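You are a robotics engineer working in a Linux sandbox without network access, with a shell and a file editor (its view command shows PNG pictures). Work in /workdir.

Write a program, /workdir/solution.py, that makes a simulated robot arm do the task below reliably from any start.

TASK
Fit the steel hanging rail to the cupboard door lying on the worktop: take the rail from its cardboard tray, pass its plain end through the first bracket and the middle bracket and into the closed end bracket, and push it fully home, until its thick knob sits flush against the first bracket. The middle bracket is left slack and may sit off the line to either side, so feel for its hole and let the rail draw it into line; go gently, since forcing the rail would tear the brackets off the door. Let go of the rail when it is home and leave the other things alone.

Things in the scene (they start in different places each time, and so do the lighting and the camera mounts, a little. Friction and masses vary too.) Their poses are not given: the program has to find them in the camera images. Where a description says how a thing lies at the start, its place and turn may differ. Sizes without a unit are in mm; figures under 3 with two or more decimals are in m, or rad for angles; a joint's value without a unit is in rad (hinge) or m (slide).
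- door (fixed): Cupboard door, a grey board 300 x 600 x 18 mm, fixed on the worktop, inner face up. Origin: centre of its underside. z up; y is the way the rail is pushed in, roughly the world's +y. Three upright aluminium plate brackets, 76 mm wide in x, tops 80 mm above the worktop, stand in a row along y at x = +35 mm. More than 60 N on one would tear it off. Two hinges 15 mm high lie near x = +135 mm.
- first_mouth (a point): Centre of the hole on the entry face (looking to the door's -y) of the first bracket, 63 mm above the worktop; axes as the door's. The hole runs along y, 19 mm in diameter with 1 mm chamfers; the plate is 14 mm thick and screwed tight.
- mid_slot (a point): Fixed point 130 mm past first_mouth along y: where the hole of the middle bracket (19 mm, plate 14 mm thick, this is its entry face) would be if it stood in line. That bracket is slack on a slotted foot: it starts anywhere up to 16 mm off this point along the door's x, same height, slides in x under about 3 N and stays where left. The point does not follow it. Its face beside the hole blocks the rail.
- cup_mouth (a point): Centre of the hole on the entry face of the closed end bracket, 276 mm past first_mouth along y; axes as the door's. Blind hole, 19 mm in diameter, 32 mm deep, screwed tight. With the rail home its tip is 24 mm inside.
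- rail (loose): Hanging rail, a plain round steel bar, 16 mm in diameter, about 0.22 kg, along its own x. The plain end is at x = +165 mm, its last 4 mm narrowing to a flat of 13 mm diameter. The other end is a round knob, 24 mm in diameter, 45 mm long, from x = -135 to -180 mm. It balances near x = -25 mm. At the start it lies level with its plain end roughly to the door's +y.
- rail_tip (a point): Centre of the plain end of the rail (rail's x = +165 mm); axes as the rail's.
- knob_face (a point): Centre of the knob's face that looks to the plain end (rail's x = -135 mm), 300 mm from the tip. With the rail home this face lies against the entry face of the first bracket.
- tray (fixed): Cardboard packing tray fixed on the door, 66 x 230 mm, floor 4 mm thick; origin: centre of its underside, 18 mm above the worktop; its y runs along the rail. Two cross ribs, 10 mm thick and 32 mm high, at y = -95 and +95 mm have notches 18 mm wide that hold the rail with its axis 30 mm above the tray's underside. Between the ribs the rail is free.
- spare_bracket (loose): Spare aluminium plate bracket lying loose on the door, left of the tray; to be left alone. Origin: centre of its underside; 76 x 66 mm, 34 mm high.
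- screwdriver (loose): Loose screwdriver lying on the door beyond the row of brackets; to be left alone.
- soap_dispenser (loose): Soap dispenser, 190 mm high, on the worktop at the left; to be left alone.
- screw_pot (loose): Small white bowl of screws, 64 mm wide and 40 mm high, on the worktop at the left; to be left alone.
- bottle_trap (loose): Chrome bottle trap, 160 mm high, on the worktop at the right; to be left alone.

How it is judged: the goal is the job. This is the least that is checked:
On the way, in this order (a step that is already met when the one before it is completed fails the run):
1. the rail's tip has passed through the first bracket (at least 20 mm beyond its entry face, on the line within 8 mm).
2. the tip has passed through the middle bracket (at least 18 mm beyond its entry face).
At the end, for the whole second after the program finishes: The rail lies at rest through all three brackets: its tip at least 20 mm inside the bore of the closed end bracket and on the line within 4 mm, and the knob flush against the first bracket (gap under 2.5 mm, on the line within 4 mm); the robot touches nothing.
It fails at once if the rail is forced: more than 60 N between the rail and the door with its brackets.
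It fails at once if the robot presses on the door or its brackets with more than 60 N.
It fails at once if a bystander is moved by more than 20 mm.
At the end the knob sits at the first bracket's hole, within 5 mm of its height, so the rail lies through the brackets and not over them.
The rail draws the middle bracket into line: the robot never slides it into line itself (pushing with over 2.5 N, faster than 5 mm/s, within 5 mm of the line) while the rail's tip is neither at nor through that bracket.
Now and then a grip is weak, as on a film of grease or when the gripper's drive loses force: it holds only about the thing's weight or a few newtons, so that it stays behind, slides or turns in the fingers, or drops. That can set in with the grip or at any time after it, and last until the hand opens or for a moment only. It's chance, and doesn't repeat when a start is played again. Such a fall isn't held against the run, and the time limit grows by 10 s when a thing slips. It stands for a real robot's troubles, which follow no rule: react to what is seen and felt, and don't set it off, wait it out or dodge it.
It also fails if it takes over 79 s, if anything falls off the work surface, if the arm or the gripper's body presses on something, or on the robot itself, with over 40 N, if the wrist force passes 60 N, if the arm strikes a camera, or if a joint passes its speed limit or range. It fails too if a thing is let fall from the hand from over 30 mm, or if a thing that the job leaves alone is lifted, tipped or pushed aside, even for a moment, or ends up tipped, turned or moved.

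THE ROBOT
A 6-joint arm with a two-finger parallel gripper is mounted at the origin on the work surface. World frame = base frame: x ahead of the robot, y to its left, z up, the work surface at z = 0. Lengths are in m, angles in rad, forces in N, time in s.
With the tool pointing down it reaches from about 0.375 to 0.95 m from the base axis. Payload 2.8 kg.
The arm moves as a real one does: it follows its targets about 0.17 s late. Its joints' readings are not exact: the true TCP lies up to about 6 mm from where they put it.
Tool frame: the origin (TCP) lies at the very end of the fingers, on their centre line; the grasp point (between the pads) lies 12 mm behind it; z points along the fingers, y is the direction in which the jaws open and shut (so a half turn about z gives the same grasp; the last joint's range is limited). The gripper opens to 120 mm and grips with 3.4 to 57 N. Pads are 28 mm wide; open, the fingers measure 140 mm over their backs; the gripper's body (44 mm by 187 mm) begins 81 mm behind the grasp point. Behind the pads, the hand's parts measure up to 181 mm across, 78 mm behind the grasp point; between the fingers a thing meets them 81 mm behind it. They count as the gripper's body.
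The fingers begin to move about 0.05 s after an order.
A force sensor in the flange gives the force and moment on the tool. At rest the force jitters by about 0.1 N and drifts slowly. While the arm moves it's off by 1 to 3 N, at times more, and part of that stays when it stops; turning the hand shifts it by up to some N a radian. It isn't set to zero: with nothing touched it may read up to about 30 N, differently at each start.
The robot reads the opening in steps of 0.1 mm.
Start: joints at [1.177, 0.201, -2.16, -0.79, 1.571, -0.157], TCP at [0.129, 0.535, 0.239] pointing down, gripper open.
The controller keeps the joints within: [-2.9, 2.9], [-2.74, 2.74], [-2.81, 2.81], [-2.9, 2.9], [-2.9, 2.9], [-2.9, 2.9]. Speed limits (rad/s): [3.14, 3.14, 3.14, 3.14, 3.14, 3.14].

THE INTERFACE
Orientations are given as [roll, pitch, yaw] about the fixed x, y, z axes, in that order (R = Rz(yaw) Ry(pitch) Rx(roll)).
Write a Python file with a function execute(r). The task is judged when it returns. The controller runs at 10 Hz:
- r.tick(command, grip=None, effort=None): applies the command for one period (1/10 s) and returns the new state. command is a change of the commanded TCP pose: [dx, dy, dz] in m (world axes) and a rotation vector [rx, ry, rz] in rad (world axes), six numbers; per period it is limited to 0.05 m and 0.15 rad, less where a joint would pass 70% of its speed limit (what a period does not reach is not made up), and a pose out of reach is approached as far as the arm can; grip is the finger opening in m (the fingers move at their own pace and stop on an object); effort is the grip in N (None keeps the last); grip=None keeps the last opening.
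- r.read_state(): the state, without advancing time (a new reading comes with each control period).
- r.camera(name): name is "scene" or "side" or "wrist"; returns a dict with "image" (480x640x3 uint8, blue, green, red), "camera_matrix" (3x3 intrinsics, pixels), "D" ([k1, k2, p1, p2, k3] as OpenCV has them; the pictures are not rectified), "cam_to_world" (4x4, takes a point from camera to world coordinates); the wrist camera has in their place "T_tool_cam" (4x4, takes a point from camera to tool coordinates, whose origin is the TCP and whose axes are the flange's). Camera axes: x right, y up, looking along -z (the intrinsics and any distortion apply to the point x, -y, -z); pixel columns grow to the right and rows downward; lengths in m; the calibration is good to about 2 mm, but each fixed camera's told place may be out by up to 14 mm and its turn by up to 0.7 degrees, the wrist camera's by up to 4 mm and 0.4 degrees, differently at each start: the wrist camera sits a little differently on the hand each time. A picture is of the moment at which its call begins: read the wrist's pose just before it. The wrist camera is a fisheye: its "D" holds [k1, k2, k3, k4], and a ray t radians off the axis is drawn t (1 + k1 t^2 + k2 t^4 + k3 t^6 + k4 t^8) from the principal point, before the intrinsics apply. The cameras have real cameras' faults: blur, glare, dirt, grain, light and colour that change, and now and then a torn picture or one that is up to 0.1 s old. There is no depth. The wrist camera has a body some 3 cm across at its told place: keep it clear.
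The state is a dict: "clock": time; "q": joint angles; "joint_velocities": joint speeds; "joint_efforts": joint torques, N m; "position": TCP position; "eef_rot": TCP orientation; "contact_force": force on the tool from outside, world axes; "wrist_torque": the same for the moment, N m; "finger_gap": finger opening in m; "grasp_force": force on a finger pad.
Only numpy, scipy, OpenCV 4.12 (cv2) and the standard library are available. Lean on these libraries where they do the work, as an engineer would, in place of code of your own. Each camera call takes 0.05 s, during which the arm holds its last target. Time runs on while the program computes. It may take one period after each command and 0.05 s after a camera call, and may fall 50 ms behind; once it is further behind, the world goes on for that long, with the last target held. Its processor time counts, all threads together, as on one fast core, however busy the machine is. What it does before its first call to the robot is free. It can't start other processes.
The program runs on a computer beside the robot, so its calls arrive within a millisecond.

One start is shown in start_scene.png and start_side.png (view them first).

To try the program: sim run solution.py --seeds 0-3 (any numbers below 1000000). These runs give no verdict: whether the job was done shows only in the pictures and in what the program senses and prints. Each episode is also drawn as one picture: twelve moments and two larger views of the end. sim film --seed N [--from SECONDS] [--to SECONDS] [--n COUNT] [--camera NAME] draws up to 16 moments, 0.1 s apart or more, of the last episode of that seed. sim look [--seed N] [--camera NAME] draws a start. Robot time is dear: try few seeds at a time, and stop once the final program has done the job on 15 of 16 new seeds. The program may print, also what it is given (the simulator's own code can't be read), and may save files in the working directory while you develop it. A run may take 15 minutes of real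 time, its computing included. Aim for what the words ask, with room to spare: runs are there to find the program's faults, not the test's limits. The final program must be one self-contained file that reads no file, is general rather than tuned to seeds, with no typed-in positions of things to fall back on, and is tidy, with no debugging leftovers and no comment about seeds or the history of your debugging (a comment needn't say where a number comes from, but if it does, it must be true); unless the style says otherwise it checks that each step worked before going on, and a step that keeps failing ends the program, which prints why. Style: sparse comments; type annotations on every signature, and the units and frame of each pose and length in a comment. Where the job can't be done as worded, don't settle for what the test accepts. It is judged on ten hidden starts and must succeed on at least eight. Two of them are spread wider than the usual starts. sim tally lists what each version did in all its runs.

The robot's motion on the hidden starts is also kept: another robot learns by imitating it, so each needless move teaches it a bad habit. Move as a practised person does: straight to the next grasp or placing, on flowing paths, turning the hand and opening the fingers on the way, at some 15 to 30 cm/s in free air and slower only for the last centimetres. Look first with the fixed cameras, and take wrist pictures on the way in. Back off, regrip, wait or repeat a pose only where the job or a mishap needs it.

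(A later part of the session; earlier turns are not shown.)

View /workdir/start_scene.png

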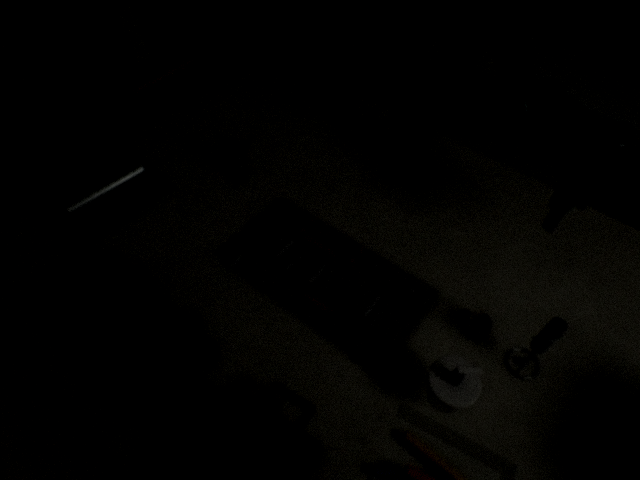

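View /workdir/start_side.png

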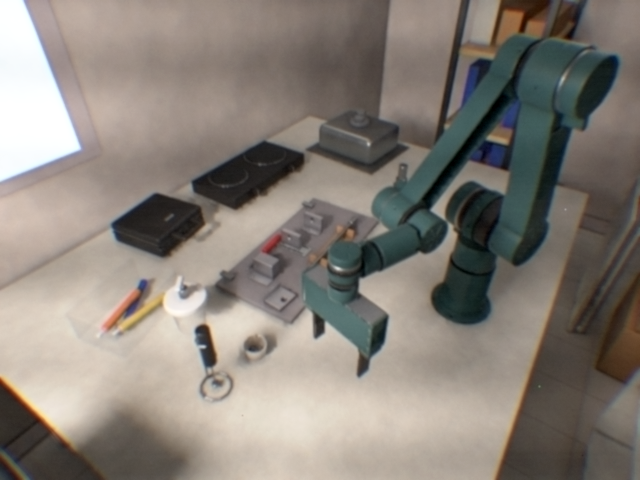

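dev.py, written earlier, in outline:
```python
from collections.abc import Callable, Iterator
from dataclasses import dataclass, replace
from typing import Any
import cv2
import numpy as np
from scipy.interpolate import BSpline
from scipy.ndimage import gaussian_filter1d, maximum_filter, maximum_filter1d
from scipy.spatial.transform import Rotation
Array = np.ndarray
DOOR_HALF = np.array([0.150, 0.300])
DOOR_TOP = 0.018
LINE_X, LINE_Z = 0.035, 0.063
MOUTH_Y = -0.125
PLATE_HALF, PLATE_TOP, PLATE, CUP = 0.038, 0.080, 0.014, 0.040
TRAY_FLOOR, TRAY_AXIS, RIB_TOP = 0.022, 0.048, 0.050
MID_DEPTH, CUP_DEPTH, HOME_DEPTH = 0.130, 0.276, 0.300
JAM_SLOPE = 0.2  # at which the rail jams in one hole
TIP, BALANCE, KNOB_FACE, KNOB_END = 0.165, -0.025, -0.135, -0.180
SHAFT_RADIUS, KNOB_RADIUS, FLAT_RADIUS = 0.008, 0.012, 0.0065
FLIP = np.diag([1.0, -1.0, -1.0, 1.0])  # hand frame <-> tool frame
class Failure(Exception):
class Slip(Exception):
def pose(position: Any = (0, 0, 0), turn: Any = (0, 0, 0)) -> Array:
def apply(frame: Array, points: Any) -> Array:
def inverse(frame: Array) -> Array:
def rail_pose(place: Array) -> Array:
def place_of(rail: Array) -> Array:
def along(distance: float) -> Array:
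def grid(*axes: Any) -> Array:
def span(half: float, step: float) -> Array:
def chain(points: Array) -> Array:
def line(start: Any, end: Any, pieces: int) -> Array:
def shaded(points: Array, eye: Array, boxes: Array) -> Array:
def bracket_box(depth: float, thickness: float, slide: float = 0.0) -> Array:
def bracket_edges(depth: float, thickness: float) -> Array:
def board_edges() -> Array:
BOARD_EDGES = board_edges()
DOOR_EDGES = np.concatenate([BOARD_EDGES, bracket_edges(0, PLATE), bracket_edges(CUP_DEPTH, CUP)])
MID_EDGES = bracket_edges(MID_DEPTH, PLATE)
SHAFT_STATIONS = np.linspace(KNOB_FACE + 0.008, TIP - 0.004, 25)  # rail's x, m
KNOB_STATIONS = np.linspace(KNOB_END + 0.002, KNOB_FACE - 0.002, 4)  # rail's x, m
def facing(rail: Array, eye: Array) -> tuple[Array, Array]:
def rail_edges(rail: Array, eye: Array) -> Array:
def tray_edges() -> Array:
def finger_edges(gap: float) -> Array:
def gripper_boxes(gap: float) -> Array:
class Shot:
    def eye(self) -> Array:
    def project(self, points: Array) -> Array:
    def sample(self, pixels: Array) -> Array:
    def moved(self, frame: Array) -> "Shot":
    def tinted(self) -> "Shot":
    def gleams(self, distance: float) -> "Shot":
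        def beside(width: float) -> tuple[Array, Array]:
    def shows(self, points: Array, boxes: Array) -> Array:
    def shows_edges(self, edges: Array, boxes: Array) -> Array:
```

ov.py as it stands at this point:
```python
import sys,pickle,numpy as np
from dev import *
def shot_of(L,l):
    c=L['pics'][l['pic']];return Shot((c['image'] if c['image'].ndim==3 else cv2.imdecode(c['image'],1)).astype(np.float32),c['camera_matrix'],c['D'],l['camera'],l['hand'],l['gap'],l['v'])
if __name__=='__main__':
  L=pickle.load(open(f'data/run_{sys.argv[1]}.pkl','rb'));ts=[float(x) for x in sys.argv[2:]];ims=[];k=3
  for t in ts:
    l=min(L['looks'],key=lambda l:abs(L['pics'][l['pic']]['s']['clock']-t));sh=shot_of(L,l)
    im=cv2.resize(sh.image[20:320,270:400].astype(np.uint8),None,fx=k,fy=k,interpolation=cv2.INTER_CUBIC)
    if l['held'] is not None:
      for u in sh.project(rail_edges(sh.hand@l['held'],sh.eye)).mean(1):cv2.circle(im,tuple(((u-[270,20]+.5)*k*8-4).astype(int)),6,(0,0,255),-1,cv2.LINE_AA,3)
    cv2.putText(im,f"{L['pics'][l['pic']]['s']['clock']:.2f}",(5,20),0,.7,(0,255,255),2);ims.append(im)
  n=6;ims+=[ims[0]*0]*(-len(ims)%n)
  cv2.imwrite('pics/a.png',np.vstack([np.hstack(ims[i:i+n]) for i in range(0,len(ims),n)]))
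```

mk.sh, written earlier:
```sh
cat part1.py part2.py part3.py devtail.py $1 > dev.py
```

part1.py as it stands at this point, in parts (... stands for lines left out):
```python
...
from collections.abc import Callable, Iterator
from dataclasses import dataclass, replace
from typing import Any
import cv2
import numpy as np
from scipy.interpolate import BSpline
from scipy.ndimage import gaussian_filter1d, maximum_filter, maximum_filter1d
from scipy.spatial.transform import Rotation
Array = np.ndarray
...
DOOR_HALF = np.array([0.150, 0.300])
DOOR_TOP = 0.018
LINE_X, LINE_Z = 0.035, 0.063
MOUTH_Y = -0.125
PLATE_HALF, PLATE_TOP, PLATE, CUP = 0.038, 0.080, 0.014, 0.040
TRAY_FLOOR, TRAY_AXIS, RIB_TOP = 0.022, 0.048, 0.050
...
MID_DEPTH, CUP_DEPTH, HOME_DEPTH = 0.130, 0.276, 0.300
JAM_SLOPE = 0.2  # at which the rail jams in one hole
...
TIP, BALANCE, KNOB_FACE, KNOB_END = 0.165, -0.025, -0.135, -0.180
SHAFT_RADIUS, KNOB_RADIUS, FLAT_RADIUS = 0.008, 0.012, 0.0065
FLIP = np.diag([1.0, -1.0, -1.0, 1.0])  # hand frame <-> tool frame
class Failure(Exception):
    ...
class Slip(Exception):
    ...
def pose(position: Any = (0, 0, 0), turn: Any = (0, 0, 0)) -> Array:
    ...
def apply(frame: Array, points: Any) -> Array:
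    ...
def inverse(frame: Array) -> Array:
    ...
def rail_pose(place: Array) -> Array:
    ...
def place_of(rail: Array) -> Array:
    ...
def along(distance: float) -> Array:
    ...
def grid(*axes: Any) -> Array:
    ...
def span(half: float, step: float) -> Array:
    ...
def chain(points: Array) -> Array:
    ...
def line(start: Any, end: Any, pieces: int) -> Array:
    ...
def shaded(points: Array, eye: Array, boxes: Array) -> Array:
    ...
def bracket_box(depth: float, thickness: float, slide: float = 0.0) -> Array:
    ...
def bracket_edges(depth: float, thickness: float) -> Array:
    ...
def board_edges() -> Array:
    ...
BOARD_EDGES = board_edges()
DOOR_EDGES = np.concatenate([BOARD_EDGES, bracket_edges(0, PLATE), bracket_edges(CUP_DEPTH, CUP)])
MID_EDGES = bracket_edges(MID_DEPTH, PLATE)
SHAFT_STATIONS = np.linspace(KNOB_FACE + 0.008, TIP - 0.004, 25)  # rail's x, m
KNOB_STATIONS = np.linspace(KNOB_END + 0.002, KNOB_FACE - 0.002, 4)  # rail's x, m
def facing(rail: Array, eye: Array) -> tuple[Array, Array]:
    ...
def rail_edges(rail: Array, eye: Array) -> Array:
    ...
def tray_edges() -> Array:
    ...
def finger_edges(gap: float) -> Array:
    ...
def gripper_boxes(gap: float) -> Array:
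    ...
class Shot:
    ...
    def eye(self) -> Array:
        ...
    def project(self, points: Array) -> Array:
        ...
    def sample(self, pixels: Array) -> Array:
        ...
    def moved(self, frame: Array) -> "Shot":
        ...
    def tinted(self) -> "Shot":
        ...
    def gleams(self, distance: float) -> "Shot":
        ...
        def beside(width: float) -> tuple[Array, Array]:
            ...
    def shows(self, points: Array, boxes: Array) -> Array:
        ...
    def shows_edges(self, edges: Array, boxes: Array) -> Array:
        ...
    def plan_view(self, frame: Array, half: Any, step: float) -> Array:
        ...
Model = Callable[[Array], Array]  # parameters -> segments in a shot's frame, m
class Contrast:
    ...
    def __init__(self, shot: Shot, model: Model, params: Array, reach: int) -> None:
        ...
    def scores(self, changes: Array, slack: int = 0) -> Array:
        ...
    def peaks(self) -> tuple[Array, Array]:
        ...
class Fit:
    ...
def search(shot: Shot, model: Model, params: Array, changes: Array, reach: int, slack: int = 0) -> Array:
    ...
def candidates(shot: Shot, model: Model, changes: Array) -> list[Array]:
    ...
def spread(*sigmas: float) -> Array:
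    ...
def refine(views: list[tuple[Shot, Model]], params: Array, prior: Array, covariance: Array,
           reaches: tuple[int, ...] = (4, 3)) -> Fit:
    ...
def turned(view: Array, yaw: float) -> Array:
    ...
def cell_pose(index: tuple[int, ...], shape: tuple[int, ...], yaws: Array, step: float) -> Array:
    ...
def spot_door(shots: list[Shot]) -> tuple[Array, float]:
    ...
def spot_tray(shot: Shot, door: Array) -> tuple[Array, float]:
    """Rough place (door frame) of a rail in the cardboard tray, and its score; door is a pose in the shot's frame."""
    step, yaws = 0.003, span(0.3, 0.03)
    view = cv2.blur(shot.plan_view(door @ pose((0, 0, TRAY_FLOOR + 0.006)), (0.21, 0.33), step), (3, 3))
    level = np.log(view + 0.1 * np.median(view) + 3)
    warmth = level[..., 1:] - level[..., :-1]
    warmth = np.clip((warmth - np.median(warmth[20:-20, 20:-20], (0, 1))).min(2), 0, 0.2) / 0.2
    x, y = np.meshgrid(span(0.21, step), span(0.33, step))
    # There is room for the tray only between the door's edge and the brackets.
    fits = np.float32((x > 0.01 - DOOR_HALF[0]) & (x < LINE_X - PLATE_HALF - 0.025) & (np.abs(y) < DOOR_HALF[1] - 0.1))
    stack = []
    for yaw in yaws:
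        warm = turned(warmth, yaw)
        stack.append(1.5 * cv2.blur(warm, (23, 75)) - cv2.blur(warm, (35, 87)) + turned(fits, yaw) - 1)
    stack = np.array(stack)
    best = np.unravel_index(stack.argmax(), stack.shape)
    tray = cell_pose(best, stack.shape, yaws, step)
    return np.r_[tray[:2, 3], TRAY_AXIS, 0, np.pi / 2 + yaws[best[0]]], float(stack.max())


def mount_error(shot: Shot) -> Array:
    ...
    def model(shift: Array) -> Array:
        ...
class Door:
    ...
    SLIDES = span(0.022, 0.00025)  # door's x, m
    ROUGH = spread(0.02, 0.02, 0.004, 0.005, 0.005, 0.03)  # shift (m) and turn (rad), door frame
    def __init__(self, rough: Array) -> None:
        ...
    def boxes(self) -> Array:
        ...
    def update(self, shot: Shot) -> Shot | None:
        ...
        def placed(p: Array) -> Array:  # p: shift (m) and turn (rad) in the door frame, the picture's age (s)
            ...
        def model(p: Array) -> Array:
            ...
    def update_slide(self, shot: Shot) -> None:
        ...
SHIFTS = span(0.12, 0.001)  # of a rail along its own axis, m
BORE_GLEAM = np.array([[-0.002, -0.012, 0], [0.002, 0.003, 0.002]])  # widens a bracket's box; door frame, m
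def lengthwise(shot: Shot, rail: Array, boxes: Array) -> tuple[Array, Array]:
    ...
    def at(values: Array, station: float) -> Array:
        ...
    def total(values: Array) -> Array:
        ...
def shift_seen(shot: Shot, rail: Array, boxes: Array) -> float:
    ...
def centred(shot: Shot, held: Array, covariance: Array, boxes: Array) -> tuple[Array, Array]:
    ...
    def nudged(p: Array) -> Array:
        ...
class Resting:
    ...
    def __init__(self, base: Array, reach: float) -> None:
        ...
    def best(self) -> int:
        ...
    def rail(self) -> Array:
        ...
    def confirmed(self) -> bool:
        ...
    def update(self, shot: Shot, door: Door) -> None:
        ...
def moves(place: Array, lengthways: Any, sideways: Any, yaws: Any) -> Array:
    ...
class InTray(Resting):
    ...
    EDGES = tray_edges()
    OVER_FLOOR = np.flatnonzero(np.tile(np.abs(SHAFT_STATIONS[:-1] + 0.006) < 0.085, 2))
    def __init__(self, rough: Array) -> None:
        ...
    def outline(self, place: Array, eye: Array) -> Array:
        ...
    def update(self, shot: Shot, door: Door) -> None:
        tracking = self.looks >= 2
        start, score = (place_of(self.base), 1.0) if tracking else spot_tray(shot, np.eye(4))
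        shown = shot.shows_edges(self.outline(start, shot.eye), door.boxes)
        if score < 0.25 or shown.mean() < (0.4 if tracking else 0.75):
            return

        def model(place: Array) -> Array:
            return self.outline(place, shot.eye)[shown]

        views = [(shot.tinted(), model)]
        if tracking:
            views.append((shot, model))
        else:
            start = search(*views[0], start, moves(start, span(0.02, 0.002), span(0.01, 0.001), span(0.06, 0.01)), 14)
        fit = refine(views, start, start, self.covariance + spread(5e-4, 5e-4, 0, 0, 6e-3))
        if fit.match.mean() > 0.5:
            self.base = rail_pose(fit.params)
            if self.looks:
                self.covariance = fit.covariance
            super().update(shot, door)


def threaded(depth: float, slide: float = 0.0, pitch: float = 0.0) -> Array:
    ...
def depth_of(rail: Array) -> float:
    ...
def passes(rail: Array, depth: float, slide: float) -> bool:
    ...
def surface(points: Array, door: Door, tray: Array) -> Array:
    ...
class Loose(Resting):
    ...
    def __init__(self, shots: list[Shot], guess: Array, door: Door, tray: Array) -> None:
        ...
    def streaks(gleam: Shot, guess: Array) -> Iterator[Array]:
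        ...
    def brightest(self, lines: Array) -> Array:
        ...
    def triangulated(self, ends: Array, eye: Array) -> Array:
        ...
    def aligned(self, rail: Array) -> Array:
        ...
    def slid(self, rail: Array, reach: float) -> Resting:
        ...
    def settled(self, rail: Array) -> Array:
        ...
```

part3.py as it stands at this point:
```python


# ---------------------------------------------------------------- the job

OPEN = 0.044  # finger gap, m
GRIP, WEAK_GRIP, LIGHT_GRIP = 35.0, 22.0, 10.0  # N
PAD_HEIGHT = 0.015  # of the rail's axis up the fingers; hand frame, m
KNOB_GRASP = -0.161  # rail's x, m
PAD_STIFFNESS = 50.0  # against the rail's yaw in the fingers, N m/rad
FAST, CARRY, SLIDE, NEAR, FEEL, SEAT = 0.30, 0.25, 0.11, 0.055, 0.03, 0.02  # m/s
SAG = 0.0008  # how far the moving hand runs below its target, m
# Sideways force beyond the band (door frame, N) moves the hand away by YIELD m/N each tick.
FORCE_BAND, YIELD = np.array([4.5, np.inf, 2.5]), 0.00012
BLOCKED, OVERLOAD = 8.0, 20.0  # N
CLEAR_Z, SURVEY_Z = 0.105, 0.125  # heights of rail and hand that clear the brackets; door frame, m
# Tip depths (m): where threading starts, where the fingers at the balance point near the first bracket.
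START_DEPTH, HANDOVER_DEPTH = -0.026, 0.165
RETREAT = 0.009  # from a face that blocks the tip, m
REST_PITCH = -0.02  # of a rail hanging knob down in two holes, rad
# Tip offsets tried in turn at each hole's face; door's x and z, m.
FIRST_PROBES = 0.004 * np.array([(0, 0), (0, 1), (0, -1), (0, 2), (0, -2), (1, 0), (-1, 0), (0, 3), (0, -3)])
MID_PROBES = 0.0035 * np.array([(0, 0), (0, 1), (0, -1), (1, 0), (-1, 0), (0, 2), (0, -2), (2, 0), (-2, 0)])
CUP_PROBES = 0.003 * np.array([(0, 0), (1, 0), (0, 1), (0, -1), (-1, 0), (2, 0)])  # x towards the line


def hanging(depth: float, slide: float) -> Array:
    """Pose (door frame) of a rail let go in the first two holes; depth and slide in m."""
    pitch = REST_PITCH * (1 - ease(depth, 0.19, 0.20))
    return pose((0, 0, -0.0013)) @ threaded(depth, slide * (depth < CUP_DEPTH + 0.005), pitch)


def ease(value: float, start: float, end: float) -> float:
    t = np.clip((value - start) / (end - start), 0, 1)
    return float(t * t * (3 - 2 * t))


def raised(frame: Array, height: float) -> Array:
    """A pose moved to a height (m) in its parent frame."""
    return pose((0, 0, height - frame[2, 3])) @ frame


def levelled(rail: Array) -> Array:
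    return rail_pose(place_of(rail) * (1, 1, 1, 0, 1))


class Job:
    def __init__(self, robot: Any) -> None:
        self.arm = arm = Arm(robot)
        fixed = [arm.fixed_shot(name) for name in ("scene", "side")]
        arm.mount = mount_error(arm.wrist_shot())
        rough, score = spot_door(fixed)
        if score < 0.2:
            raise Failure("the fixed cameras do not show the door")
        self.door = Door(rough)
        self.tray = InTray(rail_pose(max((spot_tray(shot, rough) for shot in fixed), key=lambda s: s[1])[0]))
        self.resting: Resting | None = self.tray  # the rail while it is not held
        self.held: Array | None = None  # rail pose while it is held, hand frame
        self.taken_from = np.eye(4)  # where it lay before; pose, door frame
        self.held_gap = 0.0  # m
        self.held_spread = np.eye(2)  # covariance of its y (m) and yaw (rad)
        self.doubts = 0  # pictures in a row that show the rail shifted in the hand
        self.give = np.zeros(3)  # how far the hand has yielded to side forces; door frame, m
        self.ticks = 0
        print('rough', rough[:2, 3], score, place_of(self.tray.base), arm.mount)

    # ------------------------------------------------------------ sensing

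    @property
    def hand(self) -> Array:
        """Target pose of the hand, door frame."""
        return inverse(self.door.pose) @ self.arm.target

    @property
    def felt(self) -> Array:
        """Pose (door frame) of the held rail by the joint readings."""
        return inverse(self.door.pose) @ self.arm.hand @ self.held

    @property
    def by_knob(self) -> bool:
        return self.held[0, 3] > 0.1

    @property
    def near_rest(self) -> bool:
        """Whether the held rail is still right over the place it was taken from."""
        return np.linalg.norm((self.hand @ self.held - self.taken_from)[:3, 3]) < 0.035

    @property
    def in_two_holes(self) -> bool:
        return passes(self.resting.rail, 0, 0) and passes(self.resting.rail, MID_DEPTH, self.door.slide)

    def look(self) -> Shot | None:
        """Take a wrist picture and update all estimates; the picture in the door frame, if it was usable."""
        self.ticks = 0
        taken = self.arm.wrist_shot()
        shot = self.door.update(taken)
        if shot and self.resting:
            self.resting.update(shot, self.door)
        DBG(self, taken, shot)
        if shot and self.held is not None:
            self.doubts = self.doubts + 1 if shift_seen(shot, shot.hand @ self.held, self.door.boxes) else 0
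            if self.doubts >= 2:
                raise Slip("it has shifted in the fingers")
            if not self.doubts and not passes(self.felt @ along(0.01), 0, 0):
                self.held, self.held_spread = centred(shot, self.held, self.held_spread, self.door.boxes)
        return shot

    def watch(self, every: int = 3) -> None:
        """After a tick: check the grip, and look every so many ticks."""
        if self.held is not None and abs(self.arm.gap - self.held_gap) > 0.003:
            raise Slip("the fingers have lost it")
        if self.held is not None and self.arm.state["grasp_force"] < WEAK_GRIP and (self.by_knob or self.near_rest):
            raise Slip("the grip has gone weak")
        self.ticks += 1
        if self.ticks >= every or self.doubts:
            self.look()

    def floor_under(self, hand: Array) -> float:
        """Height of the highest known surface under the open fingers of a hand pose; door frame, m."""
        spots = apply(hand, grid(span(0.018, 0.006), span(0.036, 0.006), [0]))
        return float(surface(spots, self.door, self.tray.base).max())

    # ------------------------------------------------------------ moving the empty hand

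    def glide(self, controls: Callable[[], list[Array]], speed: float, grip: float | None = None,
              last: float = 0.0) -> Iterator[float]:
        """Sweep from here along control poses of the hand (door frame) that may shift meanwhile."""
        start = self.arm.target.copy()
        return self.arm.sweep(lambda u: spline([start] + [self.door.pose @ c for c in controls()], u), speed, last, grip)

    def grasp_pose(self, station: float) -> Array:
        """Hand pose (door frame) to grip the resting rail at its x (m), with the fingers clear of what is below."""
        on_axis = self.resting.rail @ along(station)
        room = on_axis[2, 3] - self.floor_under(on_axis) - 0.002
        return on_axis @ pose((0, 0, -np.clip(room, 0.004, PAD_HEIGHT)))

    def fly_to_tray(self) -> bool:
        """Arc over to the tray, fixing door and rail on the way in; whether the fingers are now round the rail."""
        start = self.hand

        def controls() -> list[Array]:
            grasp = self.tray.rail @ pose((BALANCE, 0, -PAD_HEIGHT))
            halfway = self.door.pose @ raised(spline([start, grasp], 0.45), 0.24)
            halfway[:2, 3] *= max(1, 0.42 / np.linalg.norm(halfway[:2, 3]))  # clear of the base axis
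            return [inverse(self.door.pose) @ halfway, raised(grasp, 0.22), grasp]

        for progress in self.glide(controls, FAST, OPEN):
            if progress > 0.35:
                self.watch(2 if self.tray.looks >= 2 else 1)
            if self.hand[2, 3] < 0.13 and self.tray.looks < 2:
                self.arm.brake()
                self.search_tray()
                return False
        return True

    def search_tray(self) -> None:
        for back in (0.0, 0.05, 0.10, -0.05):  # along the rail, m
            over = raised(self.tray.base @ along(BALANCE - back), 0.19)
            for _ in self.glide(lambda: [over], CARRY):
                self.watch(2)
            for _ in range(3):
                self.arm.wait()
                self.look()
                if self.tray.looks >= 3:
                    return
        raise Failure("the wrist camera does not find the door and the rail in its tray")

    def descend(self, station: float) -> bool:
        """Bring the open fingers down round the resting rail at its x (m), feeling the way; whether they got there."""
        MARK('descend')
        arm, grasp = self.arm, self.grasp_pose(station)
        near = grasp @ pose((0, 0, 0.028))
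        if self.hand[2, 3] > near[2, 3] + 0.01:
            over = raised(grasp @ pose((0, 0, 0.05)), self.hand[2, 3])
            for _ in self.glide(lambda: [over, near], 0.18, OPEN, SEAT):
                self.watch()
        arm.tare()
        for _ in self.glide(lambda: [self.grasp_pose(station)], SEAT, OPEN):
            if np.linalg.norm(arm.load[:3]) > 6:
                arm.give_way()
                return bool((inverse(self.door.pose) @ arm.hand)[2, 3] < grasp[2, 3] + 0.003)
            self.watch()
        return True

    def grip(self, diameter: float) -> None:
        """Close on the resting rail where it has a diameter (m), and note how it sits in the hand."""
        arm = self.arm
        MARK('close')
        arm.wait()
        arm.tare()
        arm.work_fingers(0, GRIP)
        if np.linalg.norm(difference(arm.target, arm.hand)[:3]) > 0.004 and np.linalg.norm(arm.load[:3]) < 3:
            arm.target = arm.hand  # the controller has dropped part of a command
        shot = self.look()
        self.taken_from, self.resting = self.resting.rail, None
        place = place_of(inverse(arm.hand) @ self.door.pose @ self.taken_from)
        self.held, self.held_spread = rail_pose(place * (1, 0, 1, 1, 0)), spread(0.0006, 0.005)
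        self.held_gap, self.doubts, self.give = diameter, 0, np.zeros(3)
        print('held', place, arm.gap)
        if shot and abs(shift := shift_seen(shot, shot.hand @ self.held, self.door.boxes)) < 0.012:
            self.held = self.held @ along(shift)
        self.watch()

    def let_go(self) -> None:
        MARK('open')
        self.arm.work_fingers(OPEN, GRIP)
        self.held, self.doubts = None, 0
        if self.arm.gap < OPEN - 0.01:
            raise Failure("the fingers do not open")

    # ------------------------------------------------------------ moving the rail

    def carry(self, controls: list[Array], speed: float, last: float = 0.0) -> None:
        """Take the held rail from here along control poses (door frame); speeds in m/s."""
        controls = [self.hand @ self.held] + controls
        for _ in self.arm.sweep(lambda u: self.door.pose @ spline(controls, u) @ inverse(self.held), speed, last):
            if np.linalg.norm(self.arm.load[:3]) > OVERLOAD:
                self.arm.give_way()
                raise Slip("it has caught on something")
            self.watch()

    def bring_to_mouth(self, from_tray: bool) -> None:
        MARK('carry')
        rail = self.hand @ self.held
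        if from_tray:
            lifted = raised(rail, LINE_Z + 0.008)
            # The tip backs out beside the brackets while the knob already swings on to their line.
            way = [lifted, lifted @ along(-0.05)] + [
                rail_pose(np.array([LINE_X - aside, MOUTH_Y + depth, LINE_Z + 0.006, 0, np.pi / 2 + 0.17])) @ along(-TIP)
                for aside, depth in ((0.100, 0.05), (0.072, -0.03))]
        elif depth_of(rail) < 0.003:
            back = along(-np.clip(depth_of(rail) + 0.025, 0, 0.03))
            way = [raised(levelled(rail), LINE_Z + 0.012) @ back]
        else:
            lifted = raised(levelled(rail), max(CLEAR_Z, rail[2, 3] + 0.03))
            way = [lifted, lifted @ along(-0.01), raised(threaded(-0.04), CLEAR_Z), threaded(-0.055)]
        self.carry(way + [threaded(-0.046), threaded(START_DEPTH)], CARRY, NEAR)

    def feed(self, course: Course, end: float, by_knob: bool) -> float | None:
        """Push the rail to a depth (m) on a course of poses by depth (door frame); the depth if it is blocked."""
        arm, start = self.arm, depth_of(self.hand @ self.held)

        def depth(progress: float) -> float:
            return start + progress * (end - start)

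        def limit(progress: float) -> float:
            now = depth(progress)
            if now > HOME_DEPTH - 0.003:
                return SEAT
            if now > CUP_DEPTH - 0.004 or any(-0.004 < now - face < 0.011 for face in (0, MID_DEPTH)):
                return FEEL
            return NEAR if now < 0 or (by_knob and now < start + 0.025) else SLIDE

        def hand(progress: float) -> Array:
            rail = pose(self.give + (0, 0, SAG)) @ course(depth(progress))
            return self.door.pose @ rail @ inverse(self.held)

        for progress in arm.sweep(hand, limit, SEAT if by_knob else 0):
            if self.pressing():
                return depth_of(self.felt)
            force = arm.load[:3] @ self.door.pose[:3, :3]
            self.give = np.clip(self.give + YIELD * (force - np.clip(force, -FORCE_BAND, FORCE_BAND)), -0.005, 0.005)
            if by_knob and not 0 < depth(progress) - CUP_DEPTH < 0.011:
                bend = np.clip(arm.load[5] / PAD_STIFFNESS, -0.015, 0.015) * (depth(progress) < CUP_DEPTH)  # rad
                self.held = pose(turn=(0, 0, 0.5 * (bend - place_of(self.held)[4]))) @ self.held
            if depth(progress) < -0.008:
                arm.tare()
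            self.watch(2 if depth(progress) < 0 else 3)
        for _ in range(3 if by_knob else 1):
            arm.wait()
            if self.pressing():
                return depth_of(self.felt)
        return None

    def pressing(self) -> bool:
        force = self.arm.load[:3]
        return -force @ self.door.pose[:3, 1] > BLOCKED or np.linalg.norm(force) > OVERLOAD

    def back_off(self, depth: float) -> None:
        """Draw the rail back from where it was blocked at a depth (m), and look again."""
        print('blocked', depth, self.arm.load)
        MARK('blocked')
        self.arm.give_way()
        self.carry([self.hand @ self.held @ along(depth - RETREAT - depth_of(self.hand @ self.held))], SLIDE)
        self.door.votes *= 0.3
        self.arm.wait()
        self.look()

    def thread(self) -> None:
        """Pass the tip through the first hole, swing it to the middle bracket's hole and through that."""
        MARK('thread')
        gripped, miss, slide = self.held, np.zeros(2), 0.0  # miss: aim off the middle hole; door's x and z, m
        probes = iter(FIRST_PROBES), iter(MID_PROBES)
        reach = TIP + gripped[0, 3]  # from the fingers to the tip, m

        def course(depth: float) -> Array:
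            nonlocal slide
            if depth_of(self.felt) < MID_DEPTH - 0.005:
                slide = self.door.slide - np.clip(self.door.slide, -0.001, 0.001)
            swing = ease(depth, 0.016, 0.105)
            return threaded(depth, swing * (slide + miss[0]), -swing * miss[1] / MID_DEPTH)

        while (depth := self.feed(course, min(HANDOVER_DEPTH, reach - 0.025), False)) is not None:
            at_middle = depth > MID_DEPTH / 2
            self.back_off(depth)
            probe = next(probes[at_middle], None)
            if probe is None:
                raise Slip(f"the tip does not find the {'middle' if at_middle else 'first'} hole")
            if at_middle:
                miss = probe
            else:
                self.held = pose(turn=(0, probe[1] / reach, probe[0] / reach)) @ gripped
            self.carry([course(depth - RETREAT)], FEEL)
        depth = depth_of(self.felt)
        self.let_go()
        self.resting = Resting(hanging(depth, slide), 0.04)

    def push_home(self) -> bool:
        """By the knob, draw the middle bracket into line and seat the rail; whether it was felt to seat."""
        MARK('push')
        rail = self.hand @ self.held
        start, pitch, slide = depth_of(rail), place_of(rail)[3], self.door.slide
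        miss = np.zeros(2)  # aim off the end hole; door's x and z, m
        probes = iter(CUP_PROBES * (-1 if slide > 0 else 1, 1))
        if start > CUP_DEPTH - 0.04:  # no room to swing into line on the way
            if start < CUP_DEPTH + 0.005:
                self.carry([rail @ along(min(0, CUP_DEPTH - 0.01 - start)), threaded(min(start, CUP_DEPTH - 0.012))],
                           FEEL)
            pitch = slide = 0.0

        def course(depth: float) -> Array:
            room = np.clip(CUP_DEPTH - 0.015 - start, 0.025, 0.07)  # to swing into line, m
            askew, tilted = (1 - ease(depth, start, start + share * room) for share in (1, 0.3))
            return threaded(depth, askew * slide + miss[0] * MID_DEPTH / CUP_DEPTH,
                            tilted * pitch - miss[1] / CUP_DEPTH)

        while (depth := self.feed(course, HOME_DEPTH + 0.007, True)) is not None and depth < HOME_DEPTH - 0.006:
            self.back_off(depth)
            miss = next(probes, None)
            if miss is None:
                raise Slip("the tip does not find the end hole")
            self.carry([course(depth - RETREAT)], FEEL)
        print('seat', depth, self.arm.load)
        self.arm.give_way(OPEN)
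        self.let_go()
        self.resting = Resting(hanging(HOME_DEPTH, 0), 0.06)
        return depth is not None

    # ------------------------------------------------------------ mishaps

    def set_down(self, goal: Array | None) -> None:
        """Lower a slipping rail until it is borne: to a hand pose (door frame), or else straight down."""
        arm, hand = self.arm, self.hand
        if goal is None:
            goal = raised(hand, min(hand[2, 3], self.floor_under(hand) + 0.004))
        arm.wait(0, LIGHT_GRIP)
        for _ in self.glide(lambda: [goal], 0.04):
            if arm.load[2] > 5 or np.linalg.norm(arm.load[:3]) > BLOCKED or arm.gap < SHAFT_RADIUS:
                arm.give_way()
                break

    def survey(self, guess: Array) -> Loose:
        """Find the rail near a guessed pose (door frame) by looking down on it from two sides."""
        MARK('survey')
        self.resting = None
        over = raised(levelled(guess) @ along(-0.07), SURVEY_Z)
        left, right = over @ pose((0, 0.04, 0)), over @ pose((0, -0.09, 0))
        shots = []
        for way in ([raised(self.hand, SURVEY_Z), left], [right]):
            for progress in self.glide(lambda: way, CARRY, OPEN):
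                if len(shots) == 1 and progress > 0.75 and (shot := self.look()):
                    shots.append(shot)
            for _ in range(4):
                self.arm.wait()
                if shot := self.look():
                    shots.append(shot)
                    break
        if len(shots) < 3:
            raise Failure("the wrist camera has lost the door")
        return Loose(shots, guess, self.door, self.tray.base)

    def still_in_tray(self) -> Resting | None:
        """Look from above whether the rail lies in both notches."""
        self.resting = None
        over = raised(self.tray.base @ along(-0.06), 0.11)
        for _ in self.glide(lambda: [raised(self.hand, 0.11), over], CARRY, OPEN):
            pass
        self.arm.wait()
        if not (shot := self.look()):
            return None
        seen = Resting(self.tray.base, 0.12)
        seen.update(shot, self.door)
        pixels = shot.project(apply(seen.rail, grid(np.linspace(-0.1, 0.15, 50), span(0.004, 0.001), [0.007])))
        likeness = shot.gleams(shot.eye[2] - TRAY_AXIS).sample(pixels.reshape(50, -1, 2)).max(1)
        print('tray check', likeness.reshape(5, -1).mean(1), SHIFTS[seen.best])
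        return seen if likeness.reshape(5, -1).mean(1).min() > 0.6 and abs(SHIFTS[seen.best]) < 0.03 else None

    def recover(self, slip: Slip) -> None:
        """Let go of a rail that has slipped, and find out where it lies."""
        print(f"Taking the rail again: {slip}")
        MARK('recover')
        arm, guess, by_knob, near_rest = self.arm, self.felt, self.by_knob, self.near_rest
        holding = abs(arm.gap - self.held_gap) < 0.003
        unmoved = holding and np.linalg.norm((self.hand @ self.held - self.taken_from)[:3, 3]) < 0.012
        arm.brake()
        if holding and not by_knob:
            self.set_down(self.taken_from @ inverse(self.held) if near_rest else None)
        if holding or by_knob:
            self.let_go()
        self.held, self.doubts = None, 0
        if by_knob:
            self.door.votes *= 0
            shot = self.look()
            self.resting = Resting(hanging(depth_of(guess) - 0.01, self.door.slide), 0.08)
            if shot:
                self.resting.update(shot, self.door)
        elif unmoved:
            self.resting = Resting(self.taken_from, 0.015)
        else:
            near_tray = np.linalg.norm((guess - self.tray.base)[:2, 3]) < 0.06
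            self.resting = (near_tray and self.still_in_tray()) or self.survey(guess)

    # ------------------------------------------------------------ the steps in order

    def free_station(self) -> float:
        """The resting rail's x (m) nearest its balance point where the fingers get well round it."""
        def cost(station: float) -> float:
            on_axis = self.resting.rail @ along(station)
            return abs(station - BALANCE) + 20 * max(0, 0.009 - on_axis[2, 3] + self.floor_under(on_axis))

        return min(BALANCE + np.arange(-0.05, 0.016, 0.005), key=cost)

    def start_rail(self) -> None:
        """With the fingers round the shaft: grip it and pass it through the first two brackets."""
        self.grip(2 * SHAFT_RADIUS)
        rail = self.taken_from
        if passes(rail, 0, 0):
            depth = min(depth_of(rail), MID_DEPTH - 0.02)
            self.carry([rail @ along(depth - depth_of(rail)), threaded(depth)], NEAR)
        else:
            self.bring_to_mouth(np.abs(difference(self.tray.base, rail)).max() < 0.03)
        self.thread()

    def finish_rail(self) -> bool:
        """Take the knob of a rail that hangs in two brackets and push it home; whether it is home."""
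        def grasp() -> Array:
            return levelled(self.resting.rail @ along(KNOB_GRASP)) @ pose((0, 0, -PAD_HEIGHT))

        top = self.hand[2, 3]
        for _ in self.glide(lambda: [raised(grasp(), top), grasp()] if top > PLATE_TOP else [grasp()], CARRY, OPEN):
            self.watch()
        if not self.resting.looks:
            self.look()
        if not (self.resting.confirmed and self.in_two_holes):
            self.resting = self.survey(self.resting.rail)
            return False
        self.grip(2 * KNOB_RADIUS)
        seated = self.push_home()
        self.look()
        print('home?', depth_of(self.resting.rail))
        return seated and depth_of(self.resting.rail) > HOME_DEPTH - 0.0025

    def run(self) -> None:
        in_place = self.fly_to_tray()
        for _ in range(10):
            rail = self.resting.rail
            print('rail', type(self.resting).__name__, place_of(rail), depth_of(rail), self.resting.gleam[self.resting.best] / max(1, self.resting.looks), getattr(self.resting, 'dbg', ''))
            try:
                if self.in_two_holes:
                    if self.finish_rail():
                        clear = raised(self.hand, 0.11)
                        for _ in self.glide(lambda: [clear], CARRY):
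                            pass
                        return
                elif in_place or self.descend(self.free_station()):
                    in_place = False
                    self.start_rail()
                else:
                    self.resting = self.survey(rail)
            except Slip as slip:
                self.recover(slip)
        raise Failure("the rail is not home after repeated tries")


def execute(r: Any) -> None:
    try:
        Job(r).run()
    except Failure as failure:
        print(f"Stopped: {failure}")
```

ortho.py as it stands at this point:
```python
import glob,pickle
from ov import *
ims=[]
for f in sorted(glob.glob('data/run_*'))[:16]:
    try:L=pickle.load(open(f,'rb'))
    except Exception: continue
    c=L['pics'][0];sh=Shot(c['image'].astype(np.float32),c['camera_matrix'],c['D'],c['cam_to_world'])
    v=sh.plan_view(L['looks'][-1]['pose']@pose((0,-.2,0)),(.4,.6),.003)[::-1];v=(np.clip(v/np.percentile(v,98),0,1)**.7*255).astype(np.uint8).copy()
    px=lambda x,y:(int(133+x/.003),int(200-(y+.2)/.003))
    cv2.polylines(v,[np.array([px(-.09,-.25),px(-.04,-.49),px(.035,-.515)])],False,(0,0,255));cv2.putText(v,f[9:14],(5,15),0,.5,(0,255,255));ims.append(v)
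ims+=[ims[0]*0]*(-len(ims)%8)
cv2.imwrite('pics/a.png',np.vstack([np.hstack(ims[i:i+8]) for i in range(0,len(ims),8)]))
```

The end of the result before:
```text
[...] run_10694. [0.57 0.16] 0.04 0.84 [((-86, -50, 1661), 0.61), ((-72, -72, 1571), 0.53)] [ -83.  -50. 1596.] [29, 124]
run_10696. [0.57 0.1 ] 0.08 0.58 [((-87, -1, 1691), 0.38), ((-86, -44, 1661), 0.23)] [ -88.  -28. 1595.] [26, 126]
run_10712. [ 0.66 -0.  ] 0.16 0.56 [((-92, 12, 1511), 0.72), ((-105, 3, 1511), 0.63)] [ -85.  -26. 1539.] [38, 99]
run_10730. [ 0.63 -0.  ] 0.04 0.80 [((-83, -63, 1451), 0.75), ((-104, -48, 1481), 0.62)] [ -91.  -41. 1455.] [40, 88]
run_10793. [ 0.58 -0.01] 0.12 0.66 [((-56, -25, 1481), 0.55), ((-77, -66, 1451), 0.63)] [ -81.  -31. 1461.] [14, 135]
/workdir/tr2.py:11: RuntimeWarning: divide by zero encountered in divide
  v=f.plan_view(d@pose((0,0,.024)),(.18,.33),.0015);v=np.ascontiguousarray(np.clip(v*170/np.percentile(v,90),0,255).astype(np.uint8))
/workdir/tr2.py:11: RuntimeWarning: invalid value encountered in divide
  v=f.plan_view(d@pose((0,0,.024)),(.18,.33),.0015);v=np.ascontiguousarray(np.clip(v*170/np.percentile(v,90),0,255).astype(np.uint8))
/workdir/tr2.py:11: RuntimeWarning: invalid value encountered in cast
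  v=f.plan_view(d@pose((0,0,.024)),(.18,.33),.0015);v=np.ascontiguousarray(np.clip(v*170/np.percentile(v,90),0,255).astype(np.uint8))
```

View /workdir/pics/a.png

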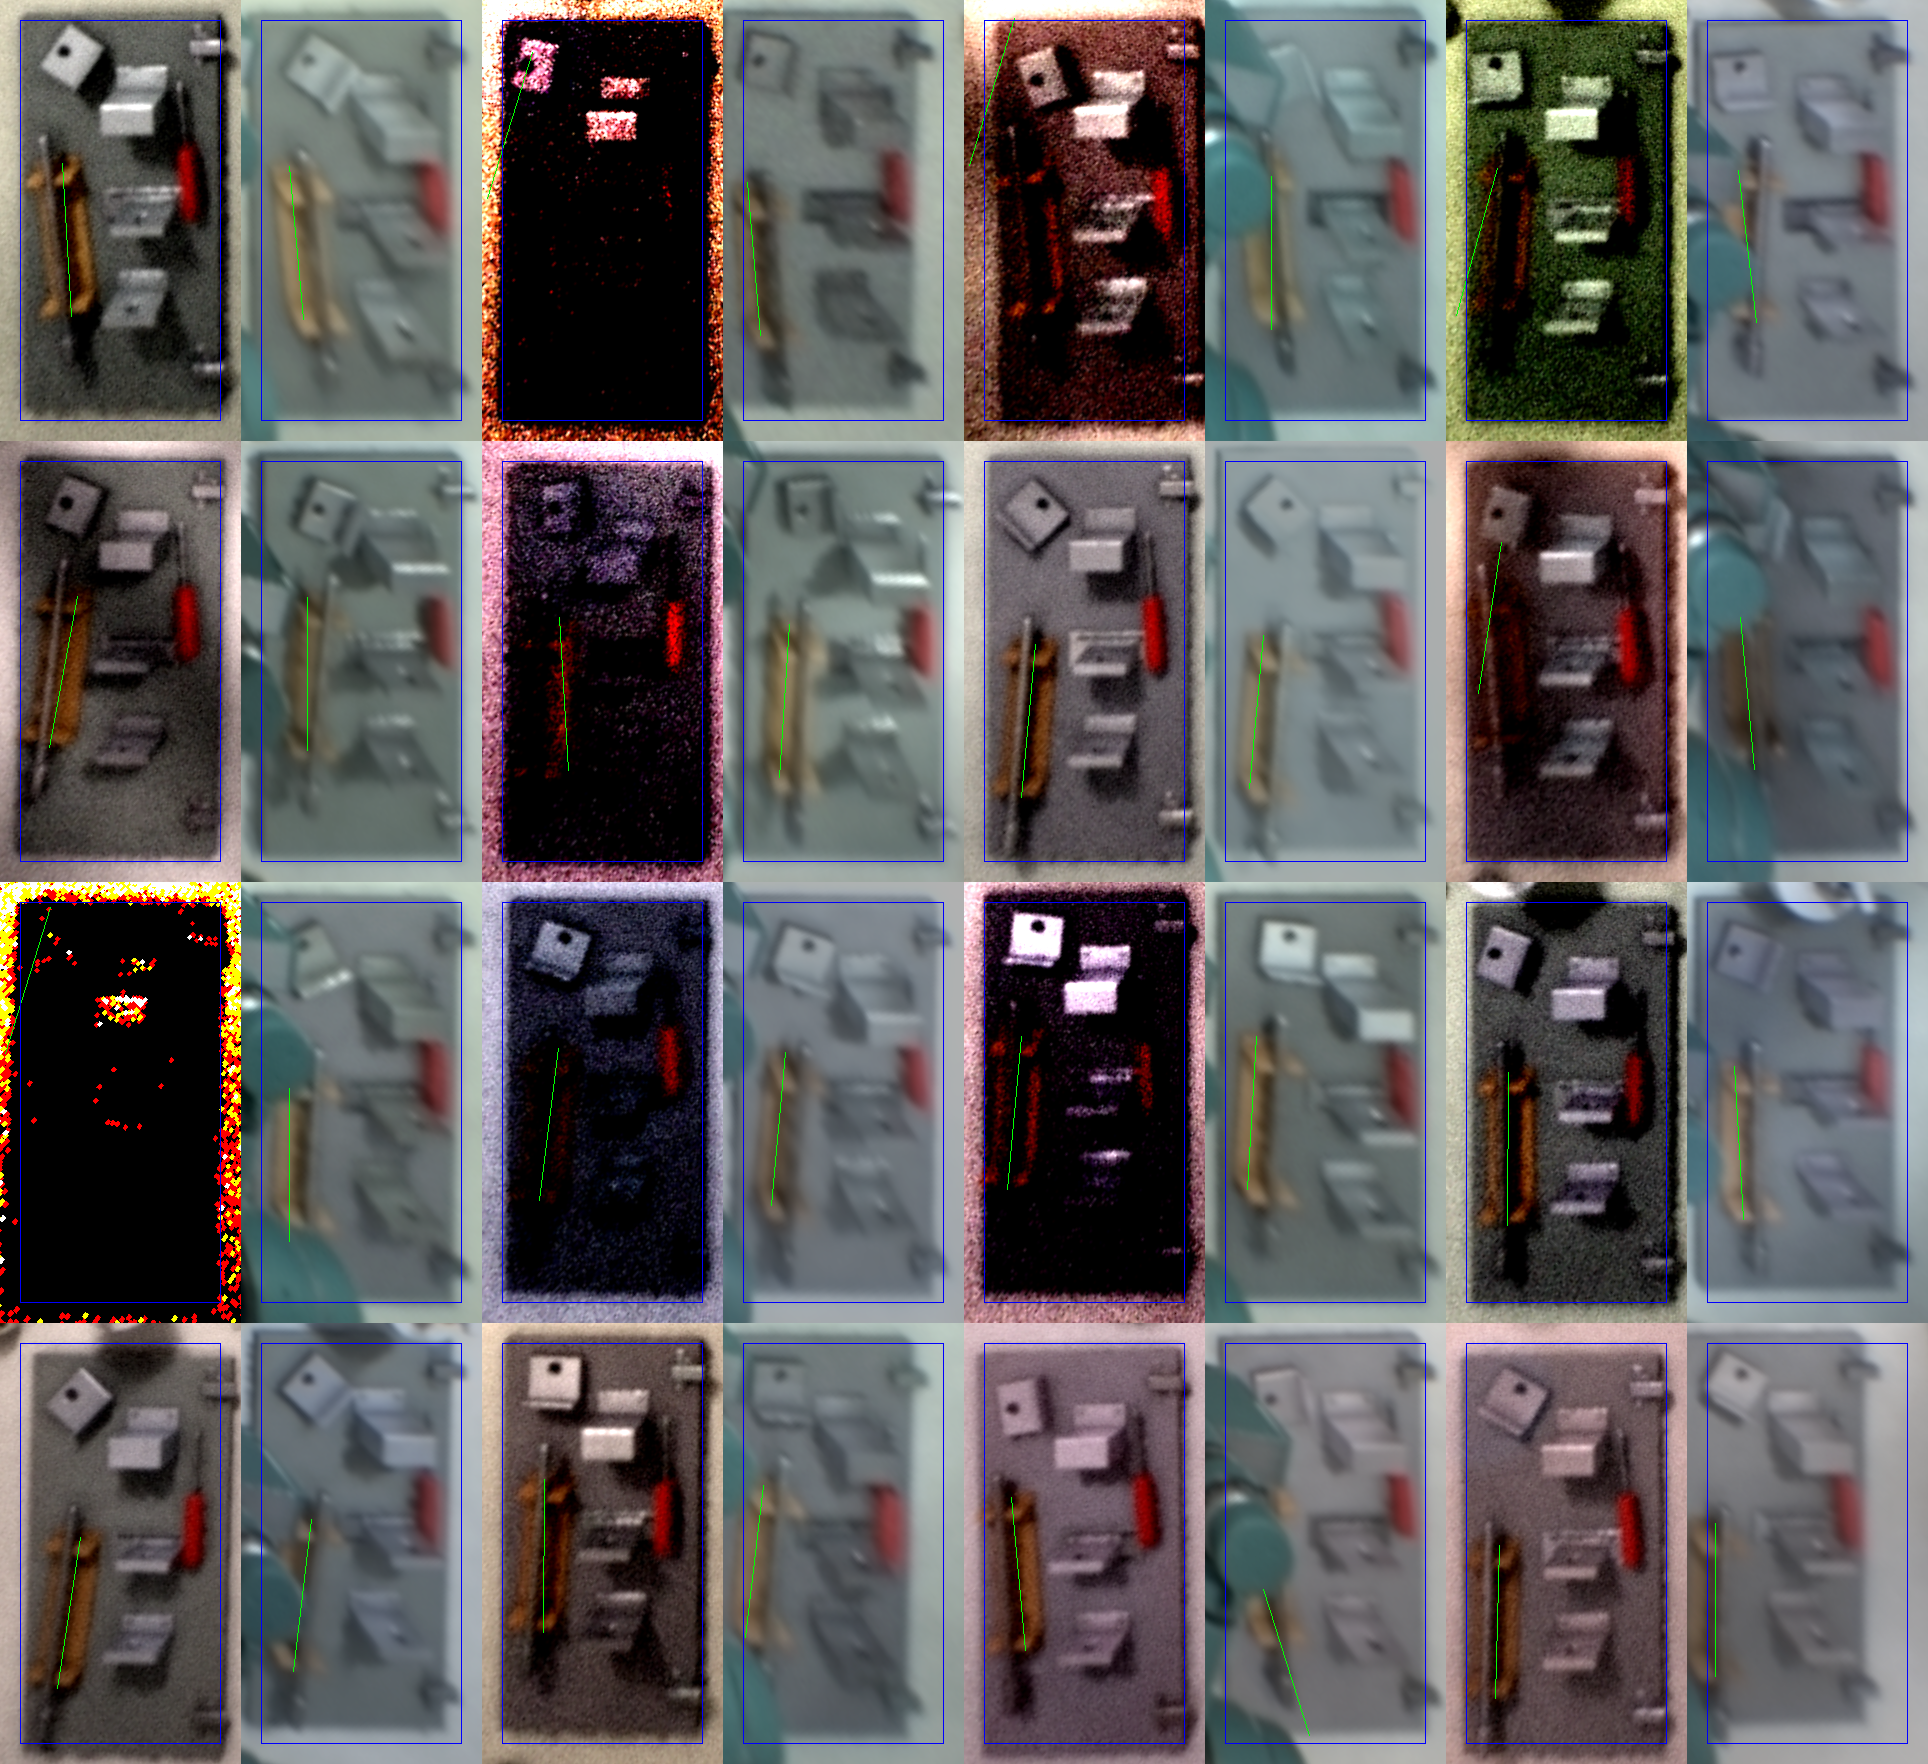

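```bash
cd /workdir; export OMP_NUM_THREADS=1; python3 - <<'E'
s=open('part1.py').read()
s=s.replace("""    x, y = np.meshgrid(span(0.21, step), span(0.33, step))
    # There is room for the tray only between the door's edge and the brackets.
""","""    x, y = np.meshgrid(span(0.21, step), span(0.33, step))
    if shot.hand is not None:  # the tray may go on behind the gripper
        spots = np.stack([x, y, 0 * x + TRAY_FLOOR], -1)[::4, ::4]
        shown = shot.shows(apply(door, spots.reshape(-1, 3)), np.empty((0, 2, 3))).reshape(spots.shape[:2])
        warmth[cv2.resize(np.float32(shown), x.shape[::-1]) < 0.5] = 0.3
    # There is room for it only between the door's edge and the brackets.
""")
s=s.replace("""        shown = shot.shows_edges(self.outline(start, shot.eye), door.boxes)
""","""        shown = shot.shows_edges(self.outline(start, shot.eye), door.boxes)
        if score > 0.4 and not self.looks:
            self.base = rail_pose(start)
""")
open('part1.py','w').write(s)
s=open('part3.py').read()
s=s.replace("""        self.tray = InTray(rail_pose(max((spot_tray(shot, rough) for shot in fixed), key=lambda s: s[1])[0]))
""","""        place, score = max((spot_tray(shot, rough) for shot in fixed), key=lambda sighting: sighting[1])
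        self.tray = InTray(rail_pose(place if score > 0.4 else OVERVIEW))
""")
s=s.replace("""RETREAT = 0.009""","""# Where to head while no camera has shown the tray: the wrist camera then overlooks the room beside the brackets.
OVERVIEW = np.array([(LINE_X - PLATE_HALF - DOOR_HALF[0]) / 2, MOUTH_Y, TRAY_AXIS, 0, np.pi / 2])  # place, door frame
RETREAT = 0.009""")
open('part3.py','w').write(s)
E
sh mk.sh; cat > tr3.py <<'E'
import sys,pickle,glob,time
from dev import *
from ov import shot_of
for fn in sorted(glob.glob('data/run_*')):
    L=pickle.load(open(fn,'rb'));k=([k for k,m in L['marks'] if m=='close']+[0])[0]
    ls=[l for l in L['looks'] if l['tick']<k and l['ok']]
    if not ls: continue
    tr=place_of(ls[-1]['tray']);o=[];T=InTray(rail_pose(OVERVIEW));D=Door(np.eye(4));t=time.process_time()
    for l in ls:
        sh=replace(shot_of(L,l),camera=l['local'][0],hand=l['local'][1]);p,s=spot_tray(sh,np.eye(4));T.update(sh,D)
        e=((p-tr)[[0,1,4]]*1e3).round().astype(int);o.append(f"{s:.2f}({e[0]},{e[1]},{e[2]}){T.looks}")
    print(fn[9:14],*o,((place_of(T.rail)-tr)[[0,1,4]]*1e3).round())
t=time.process_time();spot_tray(sh,np.eye(4));print(time.process_time()-t)
E
python3 tr3.py
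```

```text
10447 0.21(-11,81,-76)0 0.28(-8,60,-136)0 0.33(-8,27,-76)0 0.39(-3,12,14)0 0.44(-2,12,-16)0 0.49(-2,6,-16)1 0.51(1,0,-16)2 0.49(1,0,-16)3 0.49(1,0,14)4 0.48(1,0,14)5 0.48(1,0,14)6 0.43(1,0,14)7 0.43(-2,3,-16)8 [ 0.  0. -1.]
10459 0.27(28,22,391)0 0.26(7,12,91)0 0.26(7,9,91)0 0.24(7,6,91)0 0.24(-3,5,-29)0 0.26(-3,2,-59)0 0.29(-4,-4,-29)0 0.37(-5,-6,-59)0 0.41(-4,-6,-29)0 0.41(-4,-6,-29)1 0.48(-1,-7,1)2 0.48(0,-4,1)3 0.47(0,-4,1)4 0.45(0,-1,1)5 [-0.  0. -3.]
10526 0.34(2,1,38)0 0.33(5,1,38)0 0.34(3,0,8)0 0.36(0,-3,-22)0 0.40(0,-6,-22)0 0.44(0,-9,-22)0 0.49(0,-9,-22)1 0.48(0,-9,-22)2 0.49(0,-12,8)3 0.49(1,-15,8)4 0.52(0,-12,8)5 0.49(0,-9,8)6 [ 0. -1.  1.]
10557 0.27(19,11,218)0 0.28(5,3,8)0 0.29(7,3,38)0 0.29(5,3,8)0 0.32(1,2,-22)0 0.33(1,-1,-22)0 0.39(-1,-4,-52)0 0.45(-2,-10,-22)0 0.53(-2,-10,-22)0 0.56(-2,-10,-22)0 0.57(-2,-10,-22)1 0.57(-2,-10,-22)2 0.55(1,-10,8)3 0.53(0,-7,8)4 [ 0. -1.  4.]
10562 0.21(23,14,176)0 0.20(1,4,-94)0 0.22(1,1,-94)0 0.23(-26,2,56)0 0.23(-17,0,146)0 0.27(0,-2,-64)0 0.31(-2,-4,-34)0 0.37(-2,-7,-34)0 0.44(-2,-7,-34)0 0.49(-2,-7,-34)0 0.50(-2,-7,-34)1 0.50(-2,-7,-34)2 0.48(-2,-10,-34)3 0.48(0,-10,-4)4 0.42(-2,-4,-34)5 [-0. -0.  4.]
10577 0.19(19,0,135)0 0.21(-2,7,-75)0 0.26(-4,1,-45)0 0.40(-4,1,-45)0 0.51(-4,-2,-45)0 0.54(-5,-5,-45)1 0.60(-1,-8,-15)2 0.62(-1,-8,-15)3 0.62(1,-8,15)4 0.58(1,-8,15)5 0.57(1,-5,15)6 0.53(-1,-5,-15)7 [ 0. -0.  2.]
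10589 0.21(-3,14,-76)0 0.21(-18,14,-316)0 0.23(-6,14,-76)0 0.29(-4,17,-16)0 0.40(-4,14,-16)0 0.49(-4,11,-16)0 0.50(-4,8,-16)1 0.57(-4,8,-16)2 0.58(-2,8,14)3 0.56(-2,8,14)4 0.56(-2,8,14)5 0.53(-2,8,14)6 [-0. -1.  4.]
10628 0.19(-15,20,-366)0 0.21(-3,17,-186)0 0.27(-7,17,-66)0 0.37(-7,14,-66)0 0.47(-7,14,-66)0 0.54(-3,11,-6)1 0.58(-2,5,-6)2 0.59(1,5,-6)3 0.57(1,5,24)4 0.56(1,5,24)5 0.57(1,5,24)6 0.52(1,8,-6)7 [0. 0. 0.]
10679 0.29(-28,15,-222)0 0.30(-28,15,-72)0 0.30(3,10,78)0 0.30(0,9,18)0 0.31(-1,9,-12)0 0.34(-4,3,-42)0 0.39(-4,3,-42)0 0.49(-4,0,-42)0 0.53(-2,0,-12)1 0.52(-2,0,-12)2 0.57(0,-3,18)3 0.55(0,0,18)4 0.51(0,3,18)5 [0. 0. 2.]
10691 0.19(-4,155,-42)0 0.23(-3,129,-192)0 0.26(-6,98,-342)0 0.28(-10,17,-42)0 0.31(-5,13,48)0 0.37(-3,13,78)0 0.44(-2,14,-12)0 0.47(0,11,18)1 0.51(0,8,18)2 0.52(0,2,18)3 0.53(0,-1,18)4 0.50(0,2,18)5 0.49(0,2,18)6 0.48(0,5,18)7 [0. 0. 1.]
10694 0.22(5,14,-25)0 0.22(-15,12,-295)0 0.23(-2,9,-115)0 0.28(-5,11,-55)0 0.39(-4,8,-25)0 0.45(-4,2,-25)0 0.48(-1,-1,-25)0 0.50(-1,-1,-25)1 0.55(0,-1,5)2 0.36(0,-7,5)3 0.38(2,-52,5)4 0.37(2,-52,5)5 [ 0. -0. -3.]
10696 0.20(-13,15,-315)0 0.20(-5,15,-165)0 0.25(-3,13,-75)0 0.34(-5,13,-45)0 0.44(-2,13,-15)0 0.48(-2,10,-15)0 0.53(-2,4,-15)1 0.57(-2,4,-15)2 0.57(-1,1,15)3 0.56(2,1,15)4 0.55(2,1,15)5 0.52(-1,4,15)6 [-0.  0. -1.]
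10712 0.22(-6,16,-176)0 0.22(-7,13,-176)0 0.22(-16,15,-266)0 0.23(-12,14,-236)0 0.23(-5,14,-116)0 0.27(-4,15,-56)0 0.34(-3,15,-26)0 0.46(-3,15,-26)0 0.53(-4,9,-26)0 0.53(-4,6,-26)1 0.55(-4,6,-26)2 0.57(0,3,4)3 0.56(0,6,4)4 0.52(0,6,4)5 [ 0. -1.  1.]
10730 0.24(38,18,412)0 0.24(36,16,382)0 0.26(13,7,112)0 0.26(7,6,22)0 0.27(10,4,112)0 0.30(-3,3,-38)0 0.38(-3,-3,-38)0 0.48(-6,-6,-68)0 0.55(-4,-6,-38)0 0.56(-4,-9,-38)1 0.61(-2,-9,-8)2 0.61(-2,-9,-8)3 0.59(-1,-9,22)4 0.55(-1,-9,22)5 0.51(-2,-3,-8)6 [-0. -1. -0.]
10793 0.18(-37,110,261)0 0.19(-19,73,201)0 0.19(0,12,-189)0 0.22(-3,10,-159)0 0.27(-1,8,-99)0 0.38(-2,7,-39)0 0.47(-2,1,-39)0 0.50(-3,-2,-39)1 0.48(-3,-5,-39)2 0.56(-2,-5,-9)3 0.53(-1,-4,21)4 0.54(-1,-4,21)5 0.52(-1,-4,21)6 0.50(-1,1,-9)7 [ 0.  1. -0.]
0.012749415000000042
```

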